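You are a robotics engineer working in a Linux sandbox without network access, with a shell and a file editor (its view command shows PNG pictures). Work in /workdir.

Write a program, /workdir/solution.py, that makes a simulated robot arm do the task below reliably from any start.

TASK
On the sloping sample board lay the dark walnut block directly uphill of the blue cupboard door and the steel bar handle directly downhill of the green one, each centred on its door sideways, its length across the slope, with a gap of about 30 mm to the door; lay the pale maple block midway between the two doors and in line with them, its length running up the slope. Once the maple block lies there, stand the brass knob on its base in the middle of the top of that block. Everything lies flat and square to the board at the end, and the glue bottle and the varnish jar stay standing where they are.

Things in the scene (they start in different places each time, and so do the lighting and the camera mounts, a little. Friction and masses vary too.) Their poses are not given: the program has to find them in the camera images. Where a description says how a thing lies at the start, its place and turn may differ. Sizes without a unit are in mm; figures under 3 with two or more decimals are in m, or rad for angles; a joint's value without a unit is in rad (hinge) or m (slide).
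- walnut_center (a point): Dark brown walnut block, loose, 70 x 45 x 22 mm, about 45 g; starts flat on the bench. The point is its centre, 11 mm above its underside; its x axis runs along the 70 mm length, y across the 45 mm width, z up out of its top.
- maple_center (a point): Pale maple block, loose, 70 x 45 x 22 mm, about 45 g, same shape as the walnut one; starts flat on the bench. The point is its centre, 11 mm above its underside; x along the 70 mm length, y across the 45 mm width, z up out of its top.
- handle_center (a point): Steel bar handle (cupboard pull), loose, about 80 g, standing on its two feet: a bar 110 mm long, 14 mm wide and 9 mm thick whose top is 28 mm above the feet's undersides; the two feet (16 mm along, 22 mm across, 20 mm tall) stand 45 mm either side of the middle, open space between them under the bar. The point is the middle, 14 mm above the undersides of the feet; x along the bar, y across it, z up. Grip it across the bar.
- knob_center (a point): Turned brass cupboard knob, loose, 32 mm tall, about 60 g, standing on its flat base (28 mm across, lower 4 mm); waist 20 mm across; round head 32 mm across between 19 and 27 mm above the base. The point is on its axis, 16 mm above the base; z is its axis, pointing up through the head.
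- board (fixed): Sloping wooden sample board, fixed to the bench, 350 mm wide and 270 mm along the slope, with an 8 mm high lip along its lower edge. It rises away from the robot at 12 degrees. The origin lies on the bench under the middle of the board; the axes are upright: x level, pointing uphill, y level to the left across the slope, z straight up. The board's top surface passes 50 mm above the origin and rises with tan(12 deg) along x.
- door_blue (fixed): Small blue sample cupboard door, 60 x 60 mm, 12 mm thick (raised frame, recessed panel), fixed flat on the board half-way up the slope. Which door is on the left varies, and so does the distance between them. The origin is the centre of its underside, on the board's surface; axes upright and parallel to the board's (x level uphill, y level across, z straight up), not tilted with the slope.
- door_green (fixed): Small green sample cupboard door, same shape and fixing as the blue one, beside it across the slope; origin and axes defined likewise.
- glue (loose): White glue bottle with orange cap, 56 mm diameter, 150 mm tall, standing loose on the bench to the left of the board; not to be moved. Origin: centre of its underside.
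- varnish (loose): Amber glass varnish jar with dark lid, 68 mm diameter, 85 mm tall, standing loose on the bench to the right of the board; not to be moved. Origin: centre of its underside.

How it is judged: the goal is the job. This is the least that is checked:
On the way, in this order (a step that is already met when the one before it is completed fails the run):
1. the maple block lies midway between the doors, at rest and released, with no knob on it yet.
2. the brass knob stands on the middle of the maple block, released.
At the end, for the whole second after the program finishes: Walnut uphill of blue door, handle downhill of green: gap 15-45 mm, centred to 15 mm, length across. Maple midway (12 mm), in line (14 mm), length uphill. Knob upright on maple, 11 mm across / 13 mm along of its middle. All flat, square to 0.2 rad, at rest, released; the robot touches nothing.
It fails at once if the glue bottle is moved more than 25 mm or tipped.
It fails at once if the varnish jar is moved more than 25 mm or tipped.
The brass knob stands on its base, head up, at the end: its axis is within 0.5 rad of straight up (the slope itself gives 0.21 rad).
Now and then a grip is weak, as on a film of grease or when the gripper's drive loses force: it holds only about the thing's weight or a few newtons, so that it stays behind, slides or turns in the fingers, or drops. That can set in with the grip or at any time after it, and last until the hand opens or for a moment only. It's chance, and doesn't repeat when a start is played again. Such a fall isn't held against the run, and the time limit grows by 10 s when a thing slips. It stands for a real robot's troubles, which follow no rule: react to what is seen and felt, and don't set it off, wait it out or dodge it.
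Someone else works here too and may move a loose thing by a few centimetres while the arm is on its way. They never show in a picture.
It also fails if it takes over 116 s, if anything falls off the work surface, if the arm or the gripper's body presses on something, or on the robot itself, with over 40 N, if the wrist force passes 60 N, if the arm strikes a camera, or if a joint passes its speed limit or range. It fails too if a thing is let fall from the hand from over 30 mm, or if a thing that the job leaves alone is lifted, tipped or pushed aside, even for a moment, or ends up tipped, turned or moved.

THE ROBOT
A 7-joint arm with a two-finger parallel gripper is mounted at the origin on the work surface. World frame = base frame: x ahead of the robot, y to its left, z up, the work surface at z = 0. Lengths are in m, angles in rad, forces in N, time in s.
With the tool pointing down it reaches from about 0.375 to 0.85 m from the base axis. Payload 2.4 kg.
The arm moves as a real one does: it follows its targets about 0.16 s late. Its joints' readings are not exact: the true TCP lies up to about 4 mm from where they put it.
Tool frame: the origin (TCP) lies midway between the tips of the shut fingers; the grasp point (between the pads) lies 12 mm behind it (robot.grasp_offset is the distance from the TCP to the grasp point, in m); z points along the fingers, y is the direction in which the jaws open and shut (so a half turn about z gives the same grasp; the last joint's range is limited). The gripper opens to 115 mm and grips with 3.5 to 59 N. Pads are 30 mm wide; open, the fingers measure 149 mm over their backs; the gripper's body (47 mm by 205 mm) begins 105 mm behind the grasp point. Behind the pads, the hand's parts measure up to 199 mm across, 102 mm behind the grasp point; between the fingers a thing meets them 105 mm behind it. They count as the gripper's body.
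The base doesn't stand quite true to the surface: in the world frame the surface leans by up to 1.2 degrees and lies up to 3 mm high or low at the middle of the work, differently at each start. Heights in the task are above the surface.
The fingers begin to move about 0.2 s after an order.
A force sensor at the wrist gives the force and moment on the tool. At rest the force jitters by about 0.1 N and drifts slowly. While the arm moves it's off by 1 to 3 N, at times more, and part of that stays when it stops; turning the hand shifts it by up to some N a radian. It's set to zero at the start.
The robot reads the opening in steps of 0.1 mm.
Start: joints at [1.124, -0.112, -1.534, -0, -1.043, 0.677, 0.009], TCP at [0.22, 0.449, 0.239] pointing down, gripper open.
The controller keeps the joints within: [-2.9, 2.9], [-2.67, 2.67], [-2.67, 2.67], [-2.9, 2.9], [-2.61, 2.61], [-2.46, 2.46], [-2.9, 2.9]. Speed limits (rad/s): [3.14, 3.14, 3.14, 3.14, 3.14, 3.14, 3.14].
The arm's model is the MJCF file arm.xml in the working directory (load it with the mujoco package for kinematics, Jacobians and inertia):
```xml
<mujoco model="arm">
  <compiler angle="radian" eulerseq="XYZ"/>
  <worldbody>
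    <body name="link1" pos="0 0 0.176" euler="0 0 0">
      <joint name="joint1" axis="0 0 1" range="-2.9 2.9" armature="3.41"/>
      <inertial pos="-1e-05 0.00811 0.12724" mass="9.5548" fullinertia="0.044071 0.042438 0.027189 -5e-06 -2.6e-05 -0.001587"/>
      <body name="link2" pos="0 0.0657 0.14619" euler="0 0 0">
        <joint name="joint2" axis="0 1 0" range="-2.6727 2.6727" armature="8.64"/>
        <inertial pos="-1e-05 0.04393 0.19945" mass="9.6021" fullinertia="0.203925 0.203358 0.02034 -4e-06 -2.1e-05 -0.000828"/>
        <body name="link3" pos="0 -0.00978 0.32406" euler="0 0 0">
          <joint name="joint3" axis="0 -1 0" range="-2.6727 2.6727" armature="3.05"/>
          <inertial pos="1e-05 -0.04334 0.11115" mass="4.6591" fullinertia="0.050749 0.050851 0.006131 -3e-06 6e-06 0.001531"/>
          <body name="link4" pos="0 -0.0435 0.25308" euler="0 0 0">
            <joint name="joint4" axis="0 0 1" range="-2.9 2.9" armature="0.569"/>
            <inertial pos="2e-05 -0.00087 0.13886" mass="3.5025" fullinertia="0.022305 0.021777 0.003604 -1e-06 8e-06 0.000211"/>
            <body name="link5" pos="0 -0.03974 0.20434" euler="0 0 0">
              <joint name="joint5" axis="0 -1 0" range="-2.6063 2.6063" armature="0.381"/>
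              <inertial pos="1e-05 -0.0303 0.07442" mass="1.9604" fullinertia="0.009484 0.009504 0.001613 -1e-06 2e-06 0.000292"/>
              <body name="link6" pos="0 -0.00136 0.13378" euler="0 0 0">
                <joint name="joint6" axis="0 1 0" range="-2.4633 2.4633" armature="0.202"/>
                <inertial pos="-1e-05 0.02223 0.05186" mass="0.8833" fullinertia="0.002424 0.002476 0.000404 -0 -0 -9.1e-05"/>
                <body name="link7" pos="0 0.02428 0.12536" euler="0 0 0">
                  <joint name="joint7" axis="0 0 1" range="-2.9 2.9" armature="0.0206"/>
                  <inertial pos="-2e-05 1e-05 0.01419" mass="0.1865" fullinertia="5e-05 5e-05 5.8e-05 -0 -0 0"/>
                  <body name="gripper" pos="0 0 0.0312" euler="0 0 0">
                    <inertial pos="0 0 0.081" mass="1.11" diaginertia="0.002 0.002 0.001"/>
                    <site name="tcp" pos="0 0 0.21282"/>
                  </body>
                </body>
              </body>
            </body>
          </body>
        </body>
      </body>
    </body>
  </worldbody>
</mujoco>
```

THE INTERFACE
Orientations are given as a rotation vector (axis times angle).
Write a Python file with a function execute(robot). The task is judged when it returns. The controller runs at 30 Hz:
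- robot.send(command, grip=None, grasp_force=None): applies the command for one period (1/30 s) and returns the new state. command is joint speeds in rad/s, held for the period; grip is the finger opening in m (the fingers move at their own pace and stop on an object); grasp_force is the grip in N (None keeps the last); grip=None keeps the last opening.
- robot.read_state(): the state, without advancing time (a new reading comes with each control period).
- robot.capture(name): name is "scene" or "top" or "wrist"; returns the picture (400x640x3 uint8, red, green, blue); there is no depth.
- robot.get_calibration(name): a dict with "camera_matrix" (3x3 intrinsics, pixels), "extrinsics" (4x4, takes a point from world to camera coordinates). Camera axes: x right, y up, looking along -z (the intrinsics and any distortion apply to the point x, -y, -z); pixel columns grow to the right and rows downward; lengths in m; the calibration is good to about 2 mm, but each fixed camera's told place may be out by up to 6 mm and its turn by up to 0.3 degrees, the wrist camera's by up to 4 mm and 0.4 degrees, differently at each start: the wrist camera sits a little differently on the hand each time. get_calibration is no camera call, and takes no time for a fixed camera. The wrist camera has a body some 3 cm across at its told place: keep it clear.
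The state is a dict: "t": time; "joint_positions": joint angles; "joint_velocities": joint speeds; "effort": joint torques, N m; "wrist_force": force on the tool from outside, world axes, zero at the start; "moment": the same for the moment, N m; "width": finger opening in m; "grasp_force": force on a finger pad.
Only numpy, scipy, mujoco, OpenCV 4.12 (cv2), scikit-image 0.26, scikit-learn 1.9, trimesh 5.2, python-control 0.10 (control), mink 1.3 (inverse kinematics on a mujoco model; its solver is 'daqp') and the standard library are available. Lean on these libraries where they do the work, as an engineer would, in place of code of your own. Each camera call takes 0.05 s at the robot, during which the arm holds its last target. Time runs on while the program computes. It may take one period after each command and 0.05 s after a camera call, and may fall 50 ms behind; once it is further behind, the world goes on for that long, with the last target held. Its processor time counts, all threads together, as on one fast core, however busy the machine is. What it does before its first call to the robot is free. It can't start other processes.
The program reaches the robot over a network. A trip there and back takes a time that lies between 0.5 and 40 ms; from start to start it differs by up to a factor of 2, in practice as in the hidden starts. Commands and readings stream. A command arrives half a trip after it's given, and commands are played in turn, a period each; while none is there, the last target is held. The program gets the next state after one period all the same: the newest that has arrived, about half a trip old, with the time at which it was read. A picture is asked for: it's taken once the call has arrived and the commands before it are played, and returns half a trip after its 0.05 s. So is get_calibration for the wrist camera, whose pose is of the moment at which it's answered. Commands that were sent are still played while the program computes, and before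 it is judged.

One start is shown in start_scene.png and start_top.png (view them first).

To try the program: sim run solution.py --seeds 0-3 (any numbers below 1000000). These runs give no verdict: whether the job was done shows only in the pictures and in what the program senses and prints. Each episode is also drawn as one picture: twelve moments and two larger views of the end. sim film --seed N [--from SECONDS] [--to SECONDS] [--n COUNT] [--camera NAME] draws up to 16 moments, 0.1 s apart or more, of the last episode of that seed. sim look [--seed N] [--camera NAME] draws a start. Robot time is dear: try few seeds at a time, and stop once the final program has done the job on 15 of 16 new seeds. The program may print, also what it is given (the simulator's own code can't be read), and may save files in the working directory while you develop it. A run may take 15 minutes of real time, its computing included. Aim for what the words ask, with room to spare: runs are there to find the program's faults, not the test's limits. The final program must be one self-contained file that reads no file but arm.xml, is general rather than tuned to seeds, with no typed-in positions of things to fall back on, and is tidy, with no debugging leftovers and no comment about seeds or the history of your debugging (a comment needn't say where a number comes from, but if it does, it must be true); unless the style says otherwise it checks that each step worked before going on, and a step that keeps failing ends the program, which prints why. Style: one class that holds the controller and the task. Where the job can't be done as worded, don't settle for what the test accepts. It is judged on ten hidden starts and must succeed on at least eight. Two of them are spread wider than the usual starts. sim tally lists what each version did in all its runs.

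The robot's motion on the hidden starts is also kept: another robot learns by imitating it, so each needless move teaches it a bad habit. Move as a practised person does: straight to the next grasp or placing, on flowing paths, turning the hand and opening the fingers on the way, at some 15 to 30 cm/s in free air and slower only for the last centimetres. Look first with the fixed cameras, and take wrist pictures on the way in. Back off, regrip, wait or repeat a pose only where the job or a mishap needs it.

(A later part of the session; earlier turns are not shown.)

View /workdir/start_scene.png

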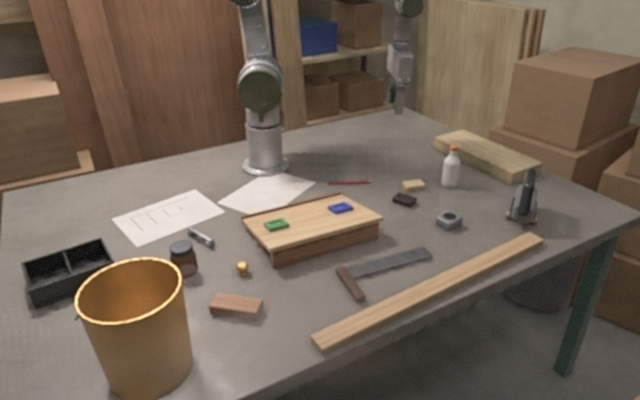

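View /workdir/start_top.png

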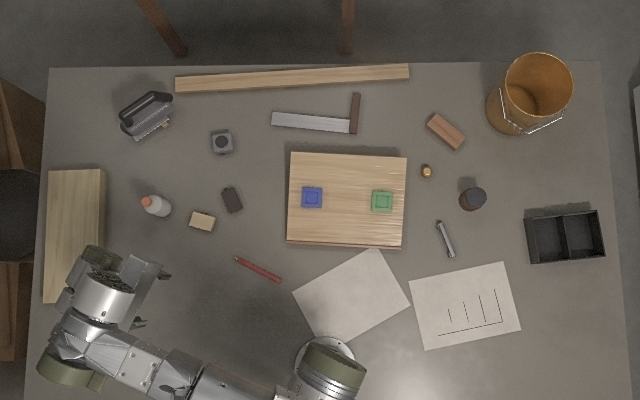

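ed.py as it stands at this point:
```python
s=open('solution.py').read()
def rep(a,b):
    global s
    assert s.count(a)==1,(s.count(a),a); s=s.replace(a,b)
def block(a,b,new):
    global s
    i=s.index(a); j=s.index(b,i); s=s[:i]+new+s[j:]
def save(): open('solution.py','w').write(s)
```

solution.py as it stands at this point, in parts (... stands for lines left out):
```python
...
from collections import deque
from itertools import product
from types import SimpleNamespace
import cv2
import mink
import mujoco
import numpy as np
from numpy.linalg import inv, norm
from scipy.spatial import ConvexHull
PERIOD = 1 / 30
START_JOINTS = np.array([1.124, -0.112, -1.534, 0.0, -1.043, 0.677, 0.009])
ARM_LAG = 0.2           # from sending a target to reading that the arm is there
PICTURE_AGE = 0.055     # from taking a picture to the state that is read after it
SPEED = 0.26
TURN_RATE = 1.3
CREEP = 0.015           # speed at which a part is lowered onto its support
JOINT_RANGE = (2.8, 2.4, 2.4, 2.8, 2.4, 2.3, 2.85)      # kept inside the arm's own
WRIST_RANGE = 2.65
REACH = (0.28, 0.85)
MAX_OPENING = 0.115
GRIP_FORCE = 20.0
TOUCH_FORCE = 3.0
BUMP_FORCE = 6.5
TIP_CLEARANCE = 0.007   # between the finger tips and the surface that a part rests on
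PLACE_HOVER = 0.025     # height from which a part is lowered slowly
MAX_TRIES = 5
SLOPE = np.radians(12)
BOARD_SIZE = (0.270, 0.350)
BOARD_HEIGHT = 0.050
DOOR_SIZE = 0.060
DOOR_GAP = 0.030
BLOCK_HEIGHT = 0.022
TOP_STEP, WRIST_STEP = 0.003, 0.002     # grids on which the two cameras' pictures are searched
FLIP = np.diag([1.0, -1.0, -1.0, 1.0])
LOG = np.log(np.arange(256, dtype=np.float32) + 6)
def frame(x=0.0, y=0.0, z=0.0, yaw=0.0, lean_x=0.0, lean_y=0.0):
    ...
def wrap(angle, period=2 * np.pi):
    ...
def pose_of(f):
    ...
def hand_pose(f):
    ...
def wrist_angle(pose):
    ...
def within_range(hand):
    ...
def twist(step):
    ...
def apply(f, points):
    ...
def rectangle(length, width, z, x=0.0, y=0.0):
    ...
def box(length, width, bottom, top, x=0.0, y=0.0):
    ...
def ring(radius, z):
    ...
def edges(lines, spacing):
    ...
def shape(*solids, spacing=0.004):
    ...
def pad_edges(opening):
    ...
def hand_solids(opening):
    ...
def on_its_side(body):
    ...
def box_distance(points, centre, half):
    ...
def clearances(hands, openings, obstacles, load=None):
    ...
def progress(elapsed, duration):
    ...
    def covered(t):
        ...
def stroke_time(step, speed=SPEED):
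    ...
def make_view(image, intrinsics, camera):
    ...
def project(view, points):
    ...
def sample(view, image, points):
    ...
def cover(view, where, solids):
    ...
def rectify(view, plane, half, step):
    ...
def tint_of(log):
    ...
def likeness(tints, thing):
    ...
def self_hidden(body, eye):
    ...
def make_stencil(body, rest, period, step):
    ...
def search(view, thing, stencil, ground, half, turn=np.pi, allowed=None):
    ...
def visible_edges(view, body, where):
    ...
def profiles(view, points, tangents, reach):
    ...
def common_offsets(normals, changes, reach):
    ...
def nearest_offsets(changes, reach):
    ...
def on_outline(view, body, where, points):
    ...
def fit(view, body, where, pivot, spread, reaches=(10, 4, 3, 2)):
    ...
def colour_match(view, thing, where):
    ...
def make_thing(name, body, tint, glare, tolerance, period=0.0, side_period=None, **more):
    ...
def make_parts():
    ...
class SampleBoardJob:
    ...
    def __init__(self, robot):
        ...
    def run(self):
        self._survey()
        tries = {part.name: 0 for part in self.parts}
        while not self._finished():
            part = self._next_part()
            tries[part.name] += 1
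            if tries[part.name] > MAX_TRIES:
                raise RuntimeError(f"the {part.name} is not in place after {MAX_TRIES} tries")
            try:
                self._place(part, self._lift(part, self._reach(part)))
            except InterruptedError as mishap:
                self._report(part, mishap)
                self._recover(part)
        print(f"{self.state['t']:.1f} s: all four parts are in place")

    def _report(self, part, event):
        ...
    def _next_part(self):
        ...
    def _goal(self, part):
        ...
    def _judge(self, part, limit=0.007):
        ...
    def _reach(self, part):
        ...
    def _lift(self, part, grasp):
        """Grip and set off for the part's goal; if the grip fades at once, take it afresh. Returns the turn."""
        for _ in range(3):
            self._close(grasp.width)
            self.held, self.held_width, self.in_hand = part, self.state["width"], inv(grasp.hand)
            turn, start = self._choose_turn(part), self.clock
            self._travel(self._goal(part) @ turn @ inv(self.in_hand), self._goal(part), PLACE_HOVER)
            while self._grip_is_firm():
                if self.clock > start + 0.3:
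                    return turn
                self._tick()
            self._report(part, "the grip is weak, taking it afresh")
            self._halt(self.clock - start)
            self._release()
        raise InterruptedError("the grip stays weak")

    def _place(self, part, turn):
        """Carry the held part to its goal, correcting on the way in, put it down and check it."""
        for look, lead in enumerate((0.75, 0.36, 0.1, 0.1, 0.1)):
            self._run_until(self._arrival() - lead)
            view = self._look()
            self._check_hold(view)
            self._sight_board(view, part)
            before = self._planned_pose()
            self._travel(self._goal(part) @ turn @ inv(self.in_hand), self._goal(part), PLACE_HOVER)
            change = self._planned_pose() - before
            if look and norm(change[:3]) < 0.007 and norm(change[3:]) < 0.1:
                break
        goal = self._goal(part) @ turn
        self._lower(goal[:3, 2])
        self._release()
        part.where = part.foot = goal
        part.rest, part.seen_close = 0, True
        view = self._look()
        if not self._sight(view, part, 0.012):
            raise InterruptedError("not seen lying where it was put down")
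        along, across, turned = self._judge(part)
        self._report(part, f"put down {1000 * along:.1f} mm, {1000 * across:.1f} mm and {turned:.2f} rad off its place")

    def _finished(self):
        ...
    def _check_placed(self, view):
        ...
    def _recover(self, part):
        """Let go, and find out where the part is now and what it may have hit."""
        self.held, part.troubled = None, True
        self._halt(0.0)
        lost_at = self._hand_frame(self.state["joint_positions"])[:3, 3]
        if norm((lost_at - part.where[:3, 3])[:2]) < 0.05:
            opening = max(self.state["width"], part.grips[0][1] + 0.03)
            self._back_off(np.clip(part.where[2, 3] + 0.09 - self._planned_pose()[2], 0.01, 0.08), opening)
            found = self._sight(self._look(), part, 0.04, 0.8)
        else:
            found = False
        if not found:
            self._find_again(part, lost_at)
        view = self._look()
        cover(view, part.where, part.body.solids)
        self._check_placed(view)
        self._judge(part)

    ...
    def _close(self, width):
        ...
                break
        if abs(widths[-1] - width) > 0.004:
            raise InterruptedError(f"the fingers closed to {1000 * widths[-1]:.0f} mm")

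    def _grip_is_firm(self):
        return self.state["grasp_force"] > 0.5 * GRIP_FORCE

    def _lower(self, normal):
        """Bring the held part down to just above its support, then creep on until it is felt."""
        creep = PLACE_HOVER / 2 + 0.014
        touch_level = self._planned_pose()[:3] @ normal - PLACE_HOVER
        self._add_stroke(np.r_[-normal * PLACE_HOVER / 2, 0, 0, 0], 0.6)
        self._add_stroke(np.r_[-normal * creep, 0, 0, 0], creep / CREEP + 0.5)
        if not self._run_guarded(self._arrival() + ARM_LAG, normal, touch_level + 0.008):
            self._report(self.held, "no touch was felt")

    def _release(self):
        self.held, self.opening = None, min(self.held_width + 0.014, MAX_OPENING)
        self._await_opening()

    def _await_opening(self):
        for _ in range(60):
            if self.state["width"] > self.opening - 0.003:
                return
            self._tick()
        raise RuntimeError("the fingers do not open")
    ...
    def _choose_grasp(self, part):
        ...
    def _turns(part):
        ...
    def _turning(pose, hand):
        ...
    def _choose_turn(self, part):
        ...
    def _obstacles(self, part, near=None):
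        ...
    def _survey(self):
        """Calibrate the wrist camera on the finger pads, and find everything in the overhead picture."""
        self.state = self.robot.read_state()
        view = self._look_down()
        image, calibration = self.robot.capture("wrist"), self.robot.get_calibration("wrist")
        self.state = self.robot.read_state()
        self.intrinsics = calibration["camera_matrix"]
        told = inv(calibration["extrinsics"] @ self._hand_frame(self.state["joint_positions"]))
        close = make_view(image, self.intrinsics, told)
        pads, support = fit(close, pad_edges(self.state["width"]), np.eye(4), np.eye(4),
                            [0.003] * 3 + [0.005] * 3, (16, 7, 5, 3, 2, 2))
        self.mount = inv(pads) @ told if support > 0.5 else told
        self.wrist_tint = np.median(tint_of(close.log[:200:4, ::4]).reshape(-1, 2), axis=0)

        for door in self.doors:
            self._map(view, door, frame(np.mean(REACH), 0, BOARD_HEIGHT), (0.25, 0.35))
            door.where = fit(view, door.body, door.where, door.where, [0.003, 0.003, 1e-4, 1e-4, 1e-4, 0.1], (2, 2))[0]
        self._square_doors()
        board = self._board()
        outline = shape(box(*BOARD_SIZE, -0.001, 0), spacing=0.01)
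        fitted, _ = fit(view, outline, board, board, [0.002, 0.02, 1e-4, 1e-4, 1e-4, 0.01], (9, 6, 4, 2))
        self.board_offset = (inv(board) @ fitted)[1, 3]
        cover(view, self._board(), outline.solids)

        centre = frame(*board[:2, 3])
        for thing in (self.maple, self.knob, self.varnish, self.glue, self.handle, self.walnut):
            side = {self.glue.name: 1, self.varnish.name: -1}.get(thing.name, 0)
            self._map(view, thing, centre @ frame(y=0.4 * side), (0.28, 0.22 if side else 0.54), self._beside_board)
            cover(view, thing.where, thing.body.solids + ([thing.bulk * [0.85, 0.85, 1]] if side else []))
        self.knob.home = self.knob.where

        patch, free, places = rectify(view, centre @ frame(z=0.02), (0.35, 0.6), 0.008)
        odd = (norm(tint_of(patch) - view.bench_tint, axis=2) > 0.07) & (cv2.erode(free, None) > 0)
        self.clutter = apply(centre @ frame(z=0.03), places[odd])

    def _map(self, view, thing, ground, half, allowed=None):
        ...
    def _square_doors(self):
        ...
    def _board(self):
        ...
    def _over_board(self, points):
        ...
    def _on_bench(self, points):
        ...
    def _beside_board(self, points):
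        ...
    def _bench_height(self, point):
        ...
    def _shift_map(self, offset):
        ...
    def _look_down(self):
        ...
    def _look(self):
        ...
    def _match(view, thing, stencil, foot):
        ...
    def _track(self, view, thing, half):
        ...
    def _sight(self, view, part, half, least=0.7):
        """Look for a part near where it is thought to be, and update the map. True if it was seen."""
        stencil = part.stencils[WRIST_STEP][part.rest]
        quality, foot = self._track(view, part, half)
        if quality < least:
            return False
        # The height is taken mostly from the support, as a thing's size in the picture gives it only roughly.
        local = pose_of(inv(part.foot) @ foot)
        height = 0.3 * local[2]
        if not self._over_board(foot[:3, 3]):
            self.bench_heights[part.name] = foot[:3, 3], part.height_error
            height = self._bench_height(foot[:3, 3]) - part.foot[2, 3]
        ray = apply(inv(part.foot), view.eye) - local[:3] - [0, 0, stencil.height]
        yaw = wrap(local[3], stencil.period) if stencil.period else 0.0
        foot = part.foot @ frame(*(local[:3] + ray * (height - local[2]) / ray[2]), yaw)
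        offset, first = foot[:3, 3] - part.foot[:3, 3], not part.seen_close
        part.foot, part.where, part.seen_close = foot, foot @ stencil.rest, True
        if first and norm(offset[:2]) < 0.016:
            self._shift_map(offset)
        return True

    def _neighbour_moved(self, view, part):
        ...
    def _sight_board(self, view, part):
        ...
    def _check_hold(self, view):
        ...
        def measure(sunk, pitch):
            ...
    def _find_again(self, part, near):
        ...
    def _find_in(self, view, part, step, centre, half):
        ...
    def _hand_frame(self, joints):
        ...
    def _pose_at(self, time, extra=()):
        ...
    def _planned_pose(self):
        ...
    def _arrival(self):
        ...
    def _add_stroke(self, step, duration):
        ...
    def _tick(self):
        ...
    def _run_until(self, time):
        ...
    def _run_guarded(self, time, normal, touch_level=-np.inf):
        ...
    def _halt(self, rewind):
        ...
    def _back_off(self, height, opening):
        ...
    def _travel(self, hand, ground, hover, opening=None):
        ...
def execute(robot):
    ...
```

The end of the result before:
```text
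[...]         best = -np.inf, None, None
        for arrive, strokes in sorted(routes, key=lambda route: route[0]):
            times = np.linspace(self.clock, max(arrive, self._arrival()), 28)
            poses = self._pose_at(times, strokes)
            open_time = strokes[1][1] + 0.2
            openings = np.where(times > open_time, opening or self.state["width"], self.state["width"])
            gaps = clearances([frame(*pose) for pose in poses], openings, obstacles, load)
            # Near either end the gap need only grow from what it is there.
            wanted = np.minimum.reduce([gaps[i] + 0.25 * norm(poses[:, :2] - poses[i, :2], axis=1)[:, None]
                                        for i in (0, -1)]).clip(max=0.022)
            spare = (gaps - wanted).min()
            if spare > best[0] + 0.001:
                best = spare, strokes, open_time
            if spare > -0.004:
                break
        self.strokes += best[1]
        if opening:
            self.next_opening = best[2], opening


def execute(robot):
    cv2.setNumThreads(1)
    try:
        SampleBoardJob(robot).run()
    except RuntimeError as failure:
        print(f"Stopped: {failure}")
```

```bash
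cd /workdir; python - <<'E'
from ed import *
block("    def _lower","    def _release",'''    def _lower(self, normal):
        """Bring the held part down to just above its support, then creep on until it is felt."""
        level = self._planned_pose()[:3] @ normal - PLACE_HOVER
        for brisk in (PLACE_HOVER / 2, 0.0):
            creep = self._planned_pose()[:3] @ normal - level - brisk + 0.014
            self._add_stroke(np.r_[-normal * brisk, 0, 0, 0], 0.6)
            self._add_stroke(np.r_[-normal * creep, 0, 0, 0], creep / CREEP + 0.5)
            if not self._run_guarded(self._arrival() + ARM_LAG, normal, level + 0.008):
                self._report(self.held, "no touch was felt")
            # A push felt well above the support may have been a jolt, and is believed only if it comes again.
            if self._planned_pose()[:3] @ normal < level + 0.012:
                return

''')
rep("start + 0.3:","start + 0.2:")
rep("        if first and norm(offset[:2]) < 0.016:","        if first and norm(offset[:2]) < 0.014 and not any(door.seen_close for door in self.doors):")
block("        if norm((lost_at - part.where","        view = self._look()\n        cover(view, part.where",'''        if norm((lost_at - self._goal(part)[:3, 3])[:2]) < 0.02:
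            part.where = part.foot = self._goal(part)
            part.rest = 0
        close_by = norm((lost_at - part.where[:3, 3])[:2]) < 0.05
        if close_by:
            rise = np.clip(part.where[2, 3] + 0.09 - self._planned_pose()[2], 0.01, 0.08)
            self._back_off(rise, max(self.state["width"], part.grips[0][1] + 0.03))
        if not (close_by and self._sight(self._look(), part, 0.04, 0.85)):
            self._find_again(part, lost_at)
''')
rep("centre @ frame(y=0.4 * side), (0.28, 0.22 if side else 0.54)","centre @ frame(y=0.41 * side), (0.28, 0.24 if side else 0.54)")
rep("                self._place(part, self._lift(part, self._reach(part)))","                grasp = self._reach(part)\n                turn = self._lift(part, grasp)\n                self._place(part, turn)")
save()
E
seq 200 299 | xargs -I{} sh -c 'f=$(sim look --seed {} --camera top | cut -d" " -f2); mv $f looks/t{}.png'; cat > t17.py <<'E'
from solution import *
import pickle,glob,multiprocessing as mp
cv2.setNumThreads(1)
P0=pickle.load(open('data/p0.pkl','rb'))
class Fake:
    def __init__(s,p): s.p=p
    def read_state(s): return s.p['state2']
    def capture(s,n): return s.p[n]
    def get_calibration(s,n): return s.p[n+'_cal']
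class T(SampleBoardJob):
    def _map(s,view,th,g,half,allowed=None):
        super()._map(view,th,g,half,allowed)
        if allowed:
            st=th.stencils[TOP_STEP][0]; a=search(view,th,st,g,half,allowed=allowed)[0]; b=search(view,th,st,g,half,allowed=lambda p:allowed(p)&(norm(p-a[1][:3,3],axis=-1)>.05))[0]
            s.R.append((th.name,a[0],b[0],s._match(view,th,st,a[1])[0],s._match(view,th,st,b[1])[0],*th.where[:2,3],*b[1][:2,3]))
def job(f):
    j=T(Fake(dict(P0,top=cv2.imread(f)[...,::-1].copy()))); j.R=[]; msg=''
    try:
        j._survey()
        for p in j.parts:
            g=j._choose_grasp(p)
            if g.cost>3.5: msg+=f' {p.name} cost {g.cost:.1f}'
    except RuntimeError as e: msg=str(e)
    return f,j.R,msg
if __name__=='__main__':
    O=mp.Pool(4).map(job,sorted(glob.glob('looks/*.png')))
    for f,R,msg in O:
        if msg: print(f,msg)
        for r in R:
            if r[1]-r[2]<.3: print(f,r[0],np.round(r[1:],2))
    for i in range(6):
        A=np.array([R[i][1:] for f,R,m in O if len(R)>i]); print(O[0][1][i][0],A.min(0).round(2),A.max(0).round(2))
E
OMP_NUM_THREADS=1 python t17.py
```

```text
looks/t100.png walnut block [ 1.14  1.09  1.07  0.69  0.58 -0.34  0.76  0.14]
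looks/t120.png knob [ 1.    0.78  0.92  0.78  0.59 -0.3   0.48  0.53]
looks/t125.png walnut block [ 1.09  1.02  0.96  0.66  0.59 -0.29  0.78  0.12]
looks/t133.png knob [0.96 0.72 0.73 0.9  0.42 0.31 0.75 0.31]
looks/t134.png varnish jar [ 1.17  0.96  0.91  0.76  0.53 -0.46  0.35 -0.64]
looks/t144.png knob [ 0.96  0.66  0.83  0.58  0.32 -0.32  0.7   0.37]
looks/t147.png varnish jar [ 0.92  0.62  0.93  0.5   0.44 -0.51  0.32 -0.16]
looks/t149.png varnish jar [ 1.    0.89  0.91  0.83  0.47 -0.49  0.38 -0.66]
looks/t156.png varnish jar [ 1.02  0.87  0.91  0.7   0.47 -0.49  0.4  -0.66]
looks/t158.png knob [0.89 0.66 0.78 0.71 0.4  0.36 0.76 0.32]
looks/t206.png knob [0.97 0.67 0.66 0.86 0.41 0.29 0.45 0.51]
looks/t212.png knob [ 0.82  0.56  1.09  0.7   0.41 -0.31  0.7   0.31]
looks/t214.png knob [ 0.92  0.65  1.07  0.6   0.59 -0.42  0.76  0.28]
looks/t214.png varnish jar [ 1.19  0.92  0.92  0.85  0.46 -0.53  0.39 -0.66]
looks/t214.png handle [ 0.97  0.67  0.94  0.48  0.45  0.35  0.28 -0.51]
looks/t216.png knob [1.09 0.8  0.71 0.86 0.46 0.37 0.34 0.58]
looks/t219.png knob [0.94 0.75 0.89 0.85 0.54 0.28 0.53 0.49]
looks/t220.png knob [ 0.84  0.57  0.77  0.88  0.39 -0.3   0.5   0.45]
looks/t221.png knob [ 0.89  0.68  0.9   0.73  0.43 -0.33  0.74  0.32]
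looks/t228.png varnish jar [ 1.01  0.9   0.92  0.77  0.51 -0.52  0.41 -0.67]
looks/t237.png varnish jar [ 1.14  0.91  0.98  0.72  0.5  -0.48  0.38 -0.68]
looks/t243.png varnish jar [ 1.07  0.89  0.92  0.74  0.52 -0.48  0.4  -0.63]
looks/t247.png handle [ 0.97  0.79  1.02  0.53  0.59 -0.32  0.3  -0.48]
looks/t248.png knob [0.88 0.61 0.96 0.64 0.54 0.34 0.78 0.33]
looks/t251.png varnish jar [ 1.03  0.97  0.93  0.76  0.51 -0.55  0.39 -0.66]
looks/t253.png varnish jar [ 1.09  0.86  0.93  0.73  0.45 -0.52  0.34 -0.64]
looks/t261.png knob [0.8  0.68 0.85 0.81 0.54 0.31 0.48 0.54]
looks/t266.png knob [0.79 0.64 0.59 0.58 0.45 0.34 0.77 0.36]
looks/t269.png varnish jar [ 1.03  0.93  0.92  0.71  0.5  -0.48  0.4  -0.63]
looks/t270.png walnut block [1.11 0.83 0.87 0.95 0.58 0.29 0.7  0.3 ]
looks/t271.png knob [ 0.84  0.72  0.88  0.84  0.4  -0.32  0.54  0.47]
looks/t271.png walnut block [0.83 0.73 0.9  0.8  0.57 0.25 0.72 0.32]
looks/t272.png varnish jar [ 1.17  0.97  1.13  0.85  0.49 -0.43  0.36 -0.62]
looks/t273.png knob [ 0.79  0.71  0.69  0.75  0.63 -0.27  0.47  0.56]
looks/t274.png knob [0.65 0.51 0.75 0.72 0.55 0.3  0.55 0.52]
looks/t274.png walnut block [0.98 0.75 1.06 0.92 0.44 0.35 0.77 0.31]
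looks/t276.png knob [1.02 0.74 1.05 0.85 0.63 0.35 0.53 0.5 ]
looks/t277.png walnut block [ 1.29  1.17  1.14  0.77  0.47 -0.31  0.79  0.12]
looks/t281.png knob [ 0.91  0.71  0.92  0.81  0.35 -0.36  0.77  0.33]
looks/t292.png varnish jar [ 1.09  0.82  0.91  0.68  0.48 -0.48  0.4  -0.62]
looks/t296.png varnish jar [ 0.95  0.89  0.91  0.91  0.46 -0.5   0.4  -0.65]
looks/t298.png knob [ 0.82  0.58  0.75  0.57  0.42 -0.31  0.79  0.31]
maple block [ 1.33  0.51  0.82  0.28  0.31 -0.42  0.32 -0.44] [1.69 0.81 1.33 0.99 0.64 0.41 0.79 0.5 ]
knob [ 0.65  0.35  0.59  0.23  0.32 -0.42  0.32 -0.49] [1.44 0.8  1.23 0.96 0.65 0.41 0.8  0.58]
varnish jar [ 0.92  0.43  0.77  0.4   0.41 -0.55  0.21 -0.72] [ 1.45  0.97  1.23  1.11  0.55 -0.43  0.65 -0.13]
glue bottle [1.06 0.51 0.83 0.01 0.42 0.4  0.29 0.23] [1.68 0.82 1.3  0.95 0.56 0.55 0.77 0.62]
handle [ 0.97  0.59  0.92  0.16  0.32 -0.43  0.24 -0.55] [1.6  0.87 1.3  1.08 0.64 0.4  0.8  0.58]
walnut block [ 0.83  0.43  0.85  0.34  0.32 -0.44  0.23 -0.53] [1.67 1.17 1.33 1.03 0.67 0.4  0.8  0.54]
```

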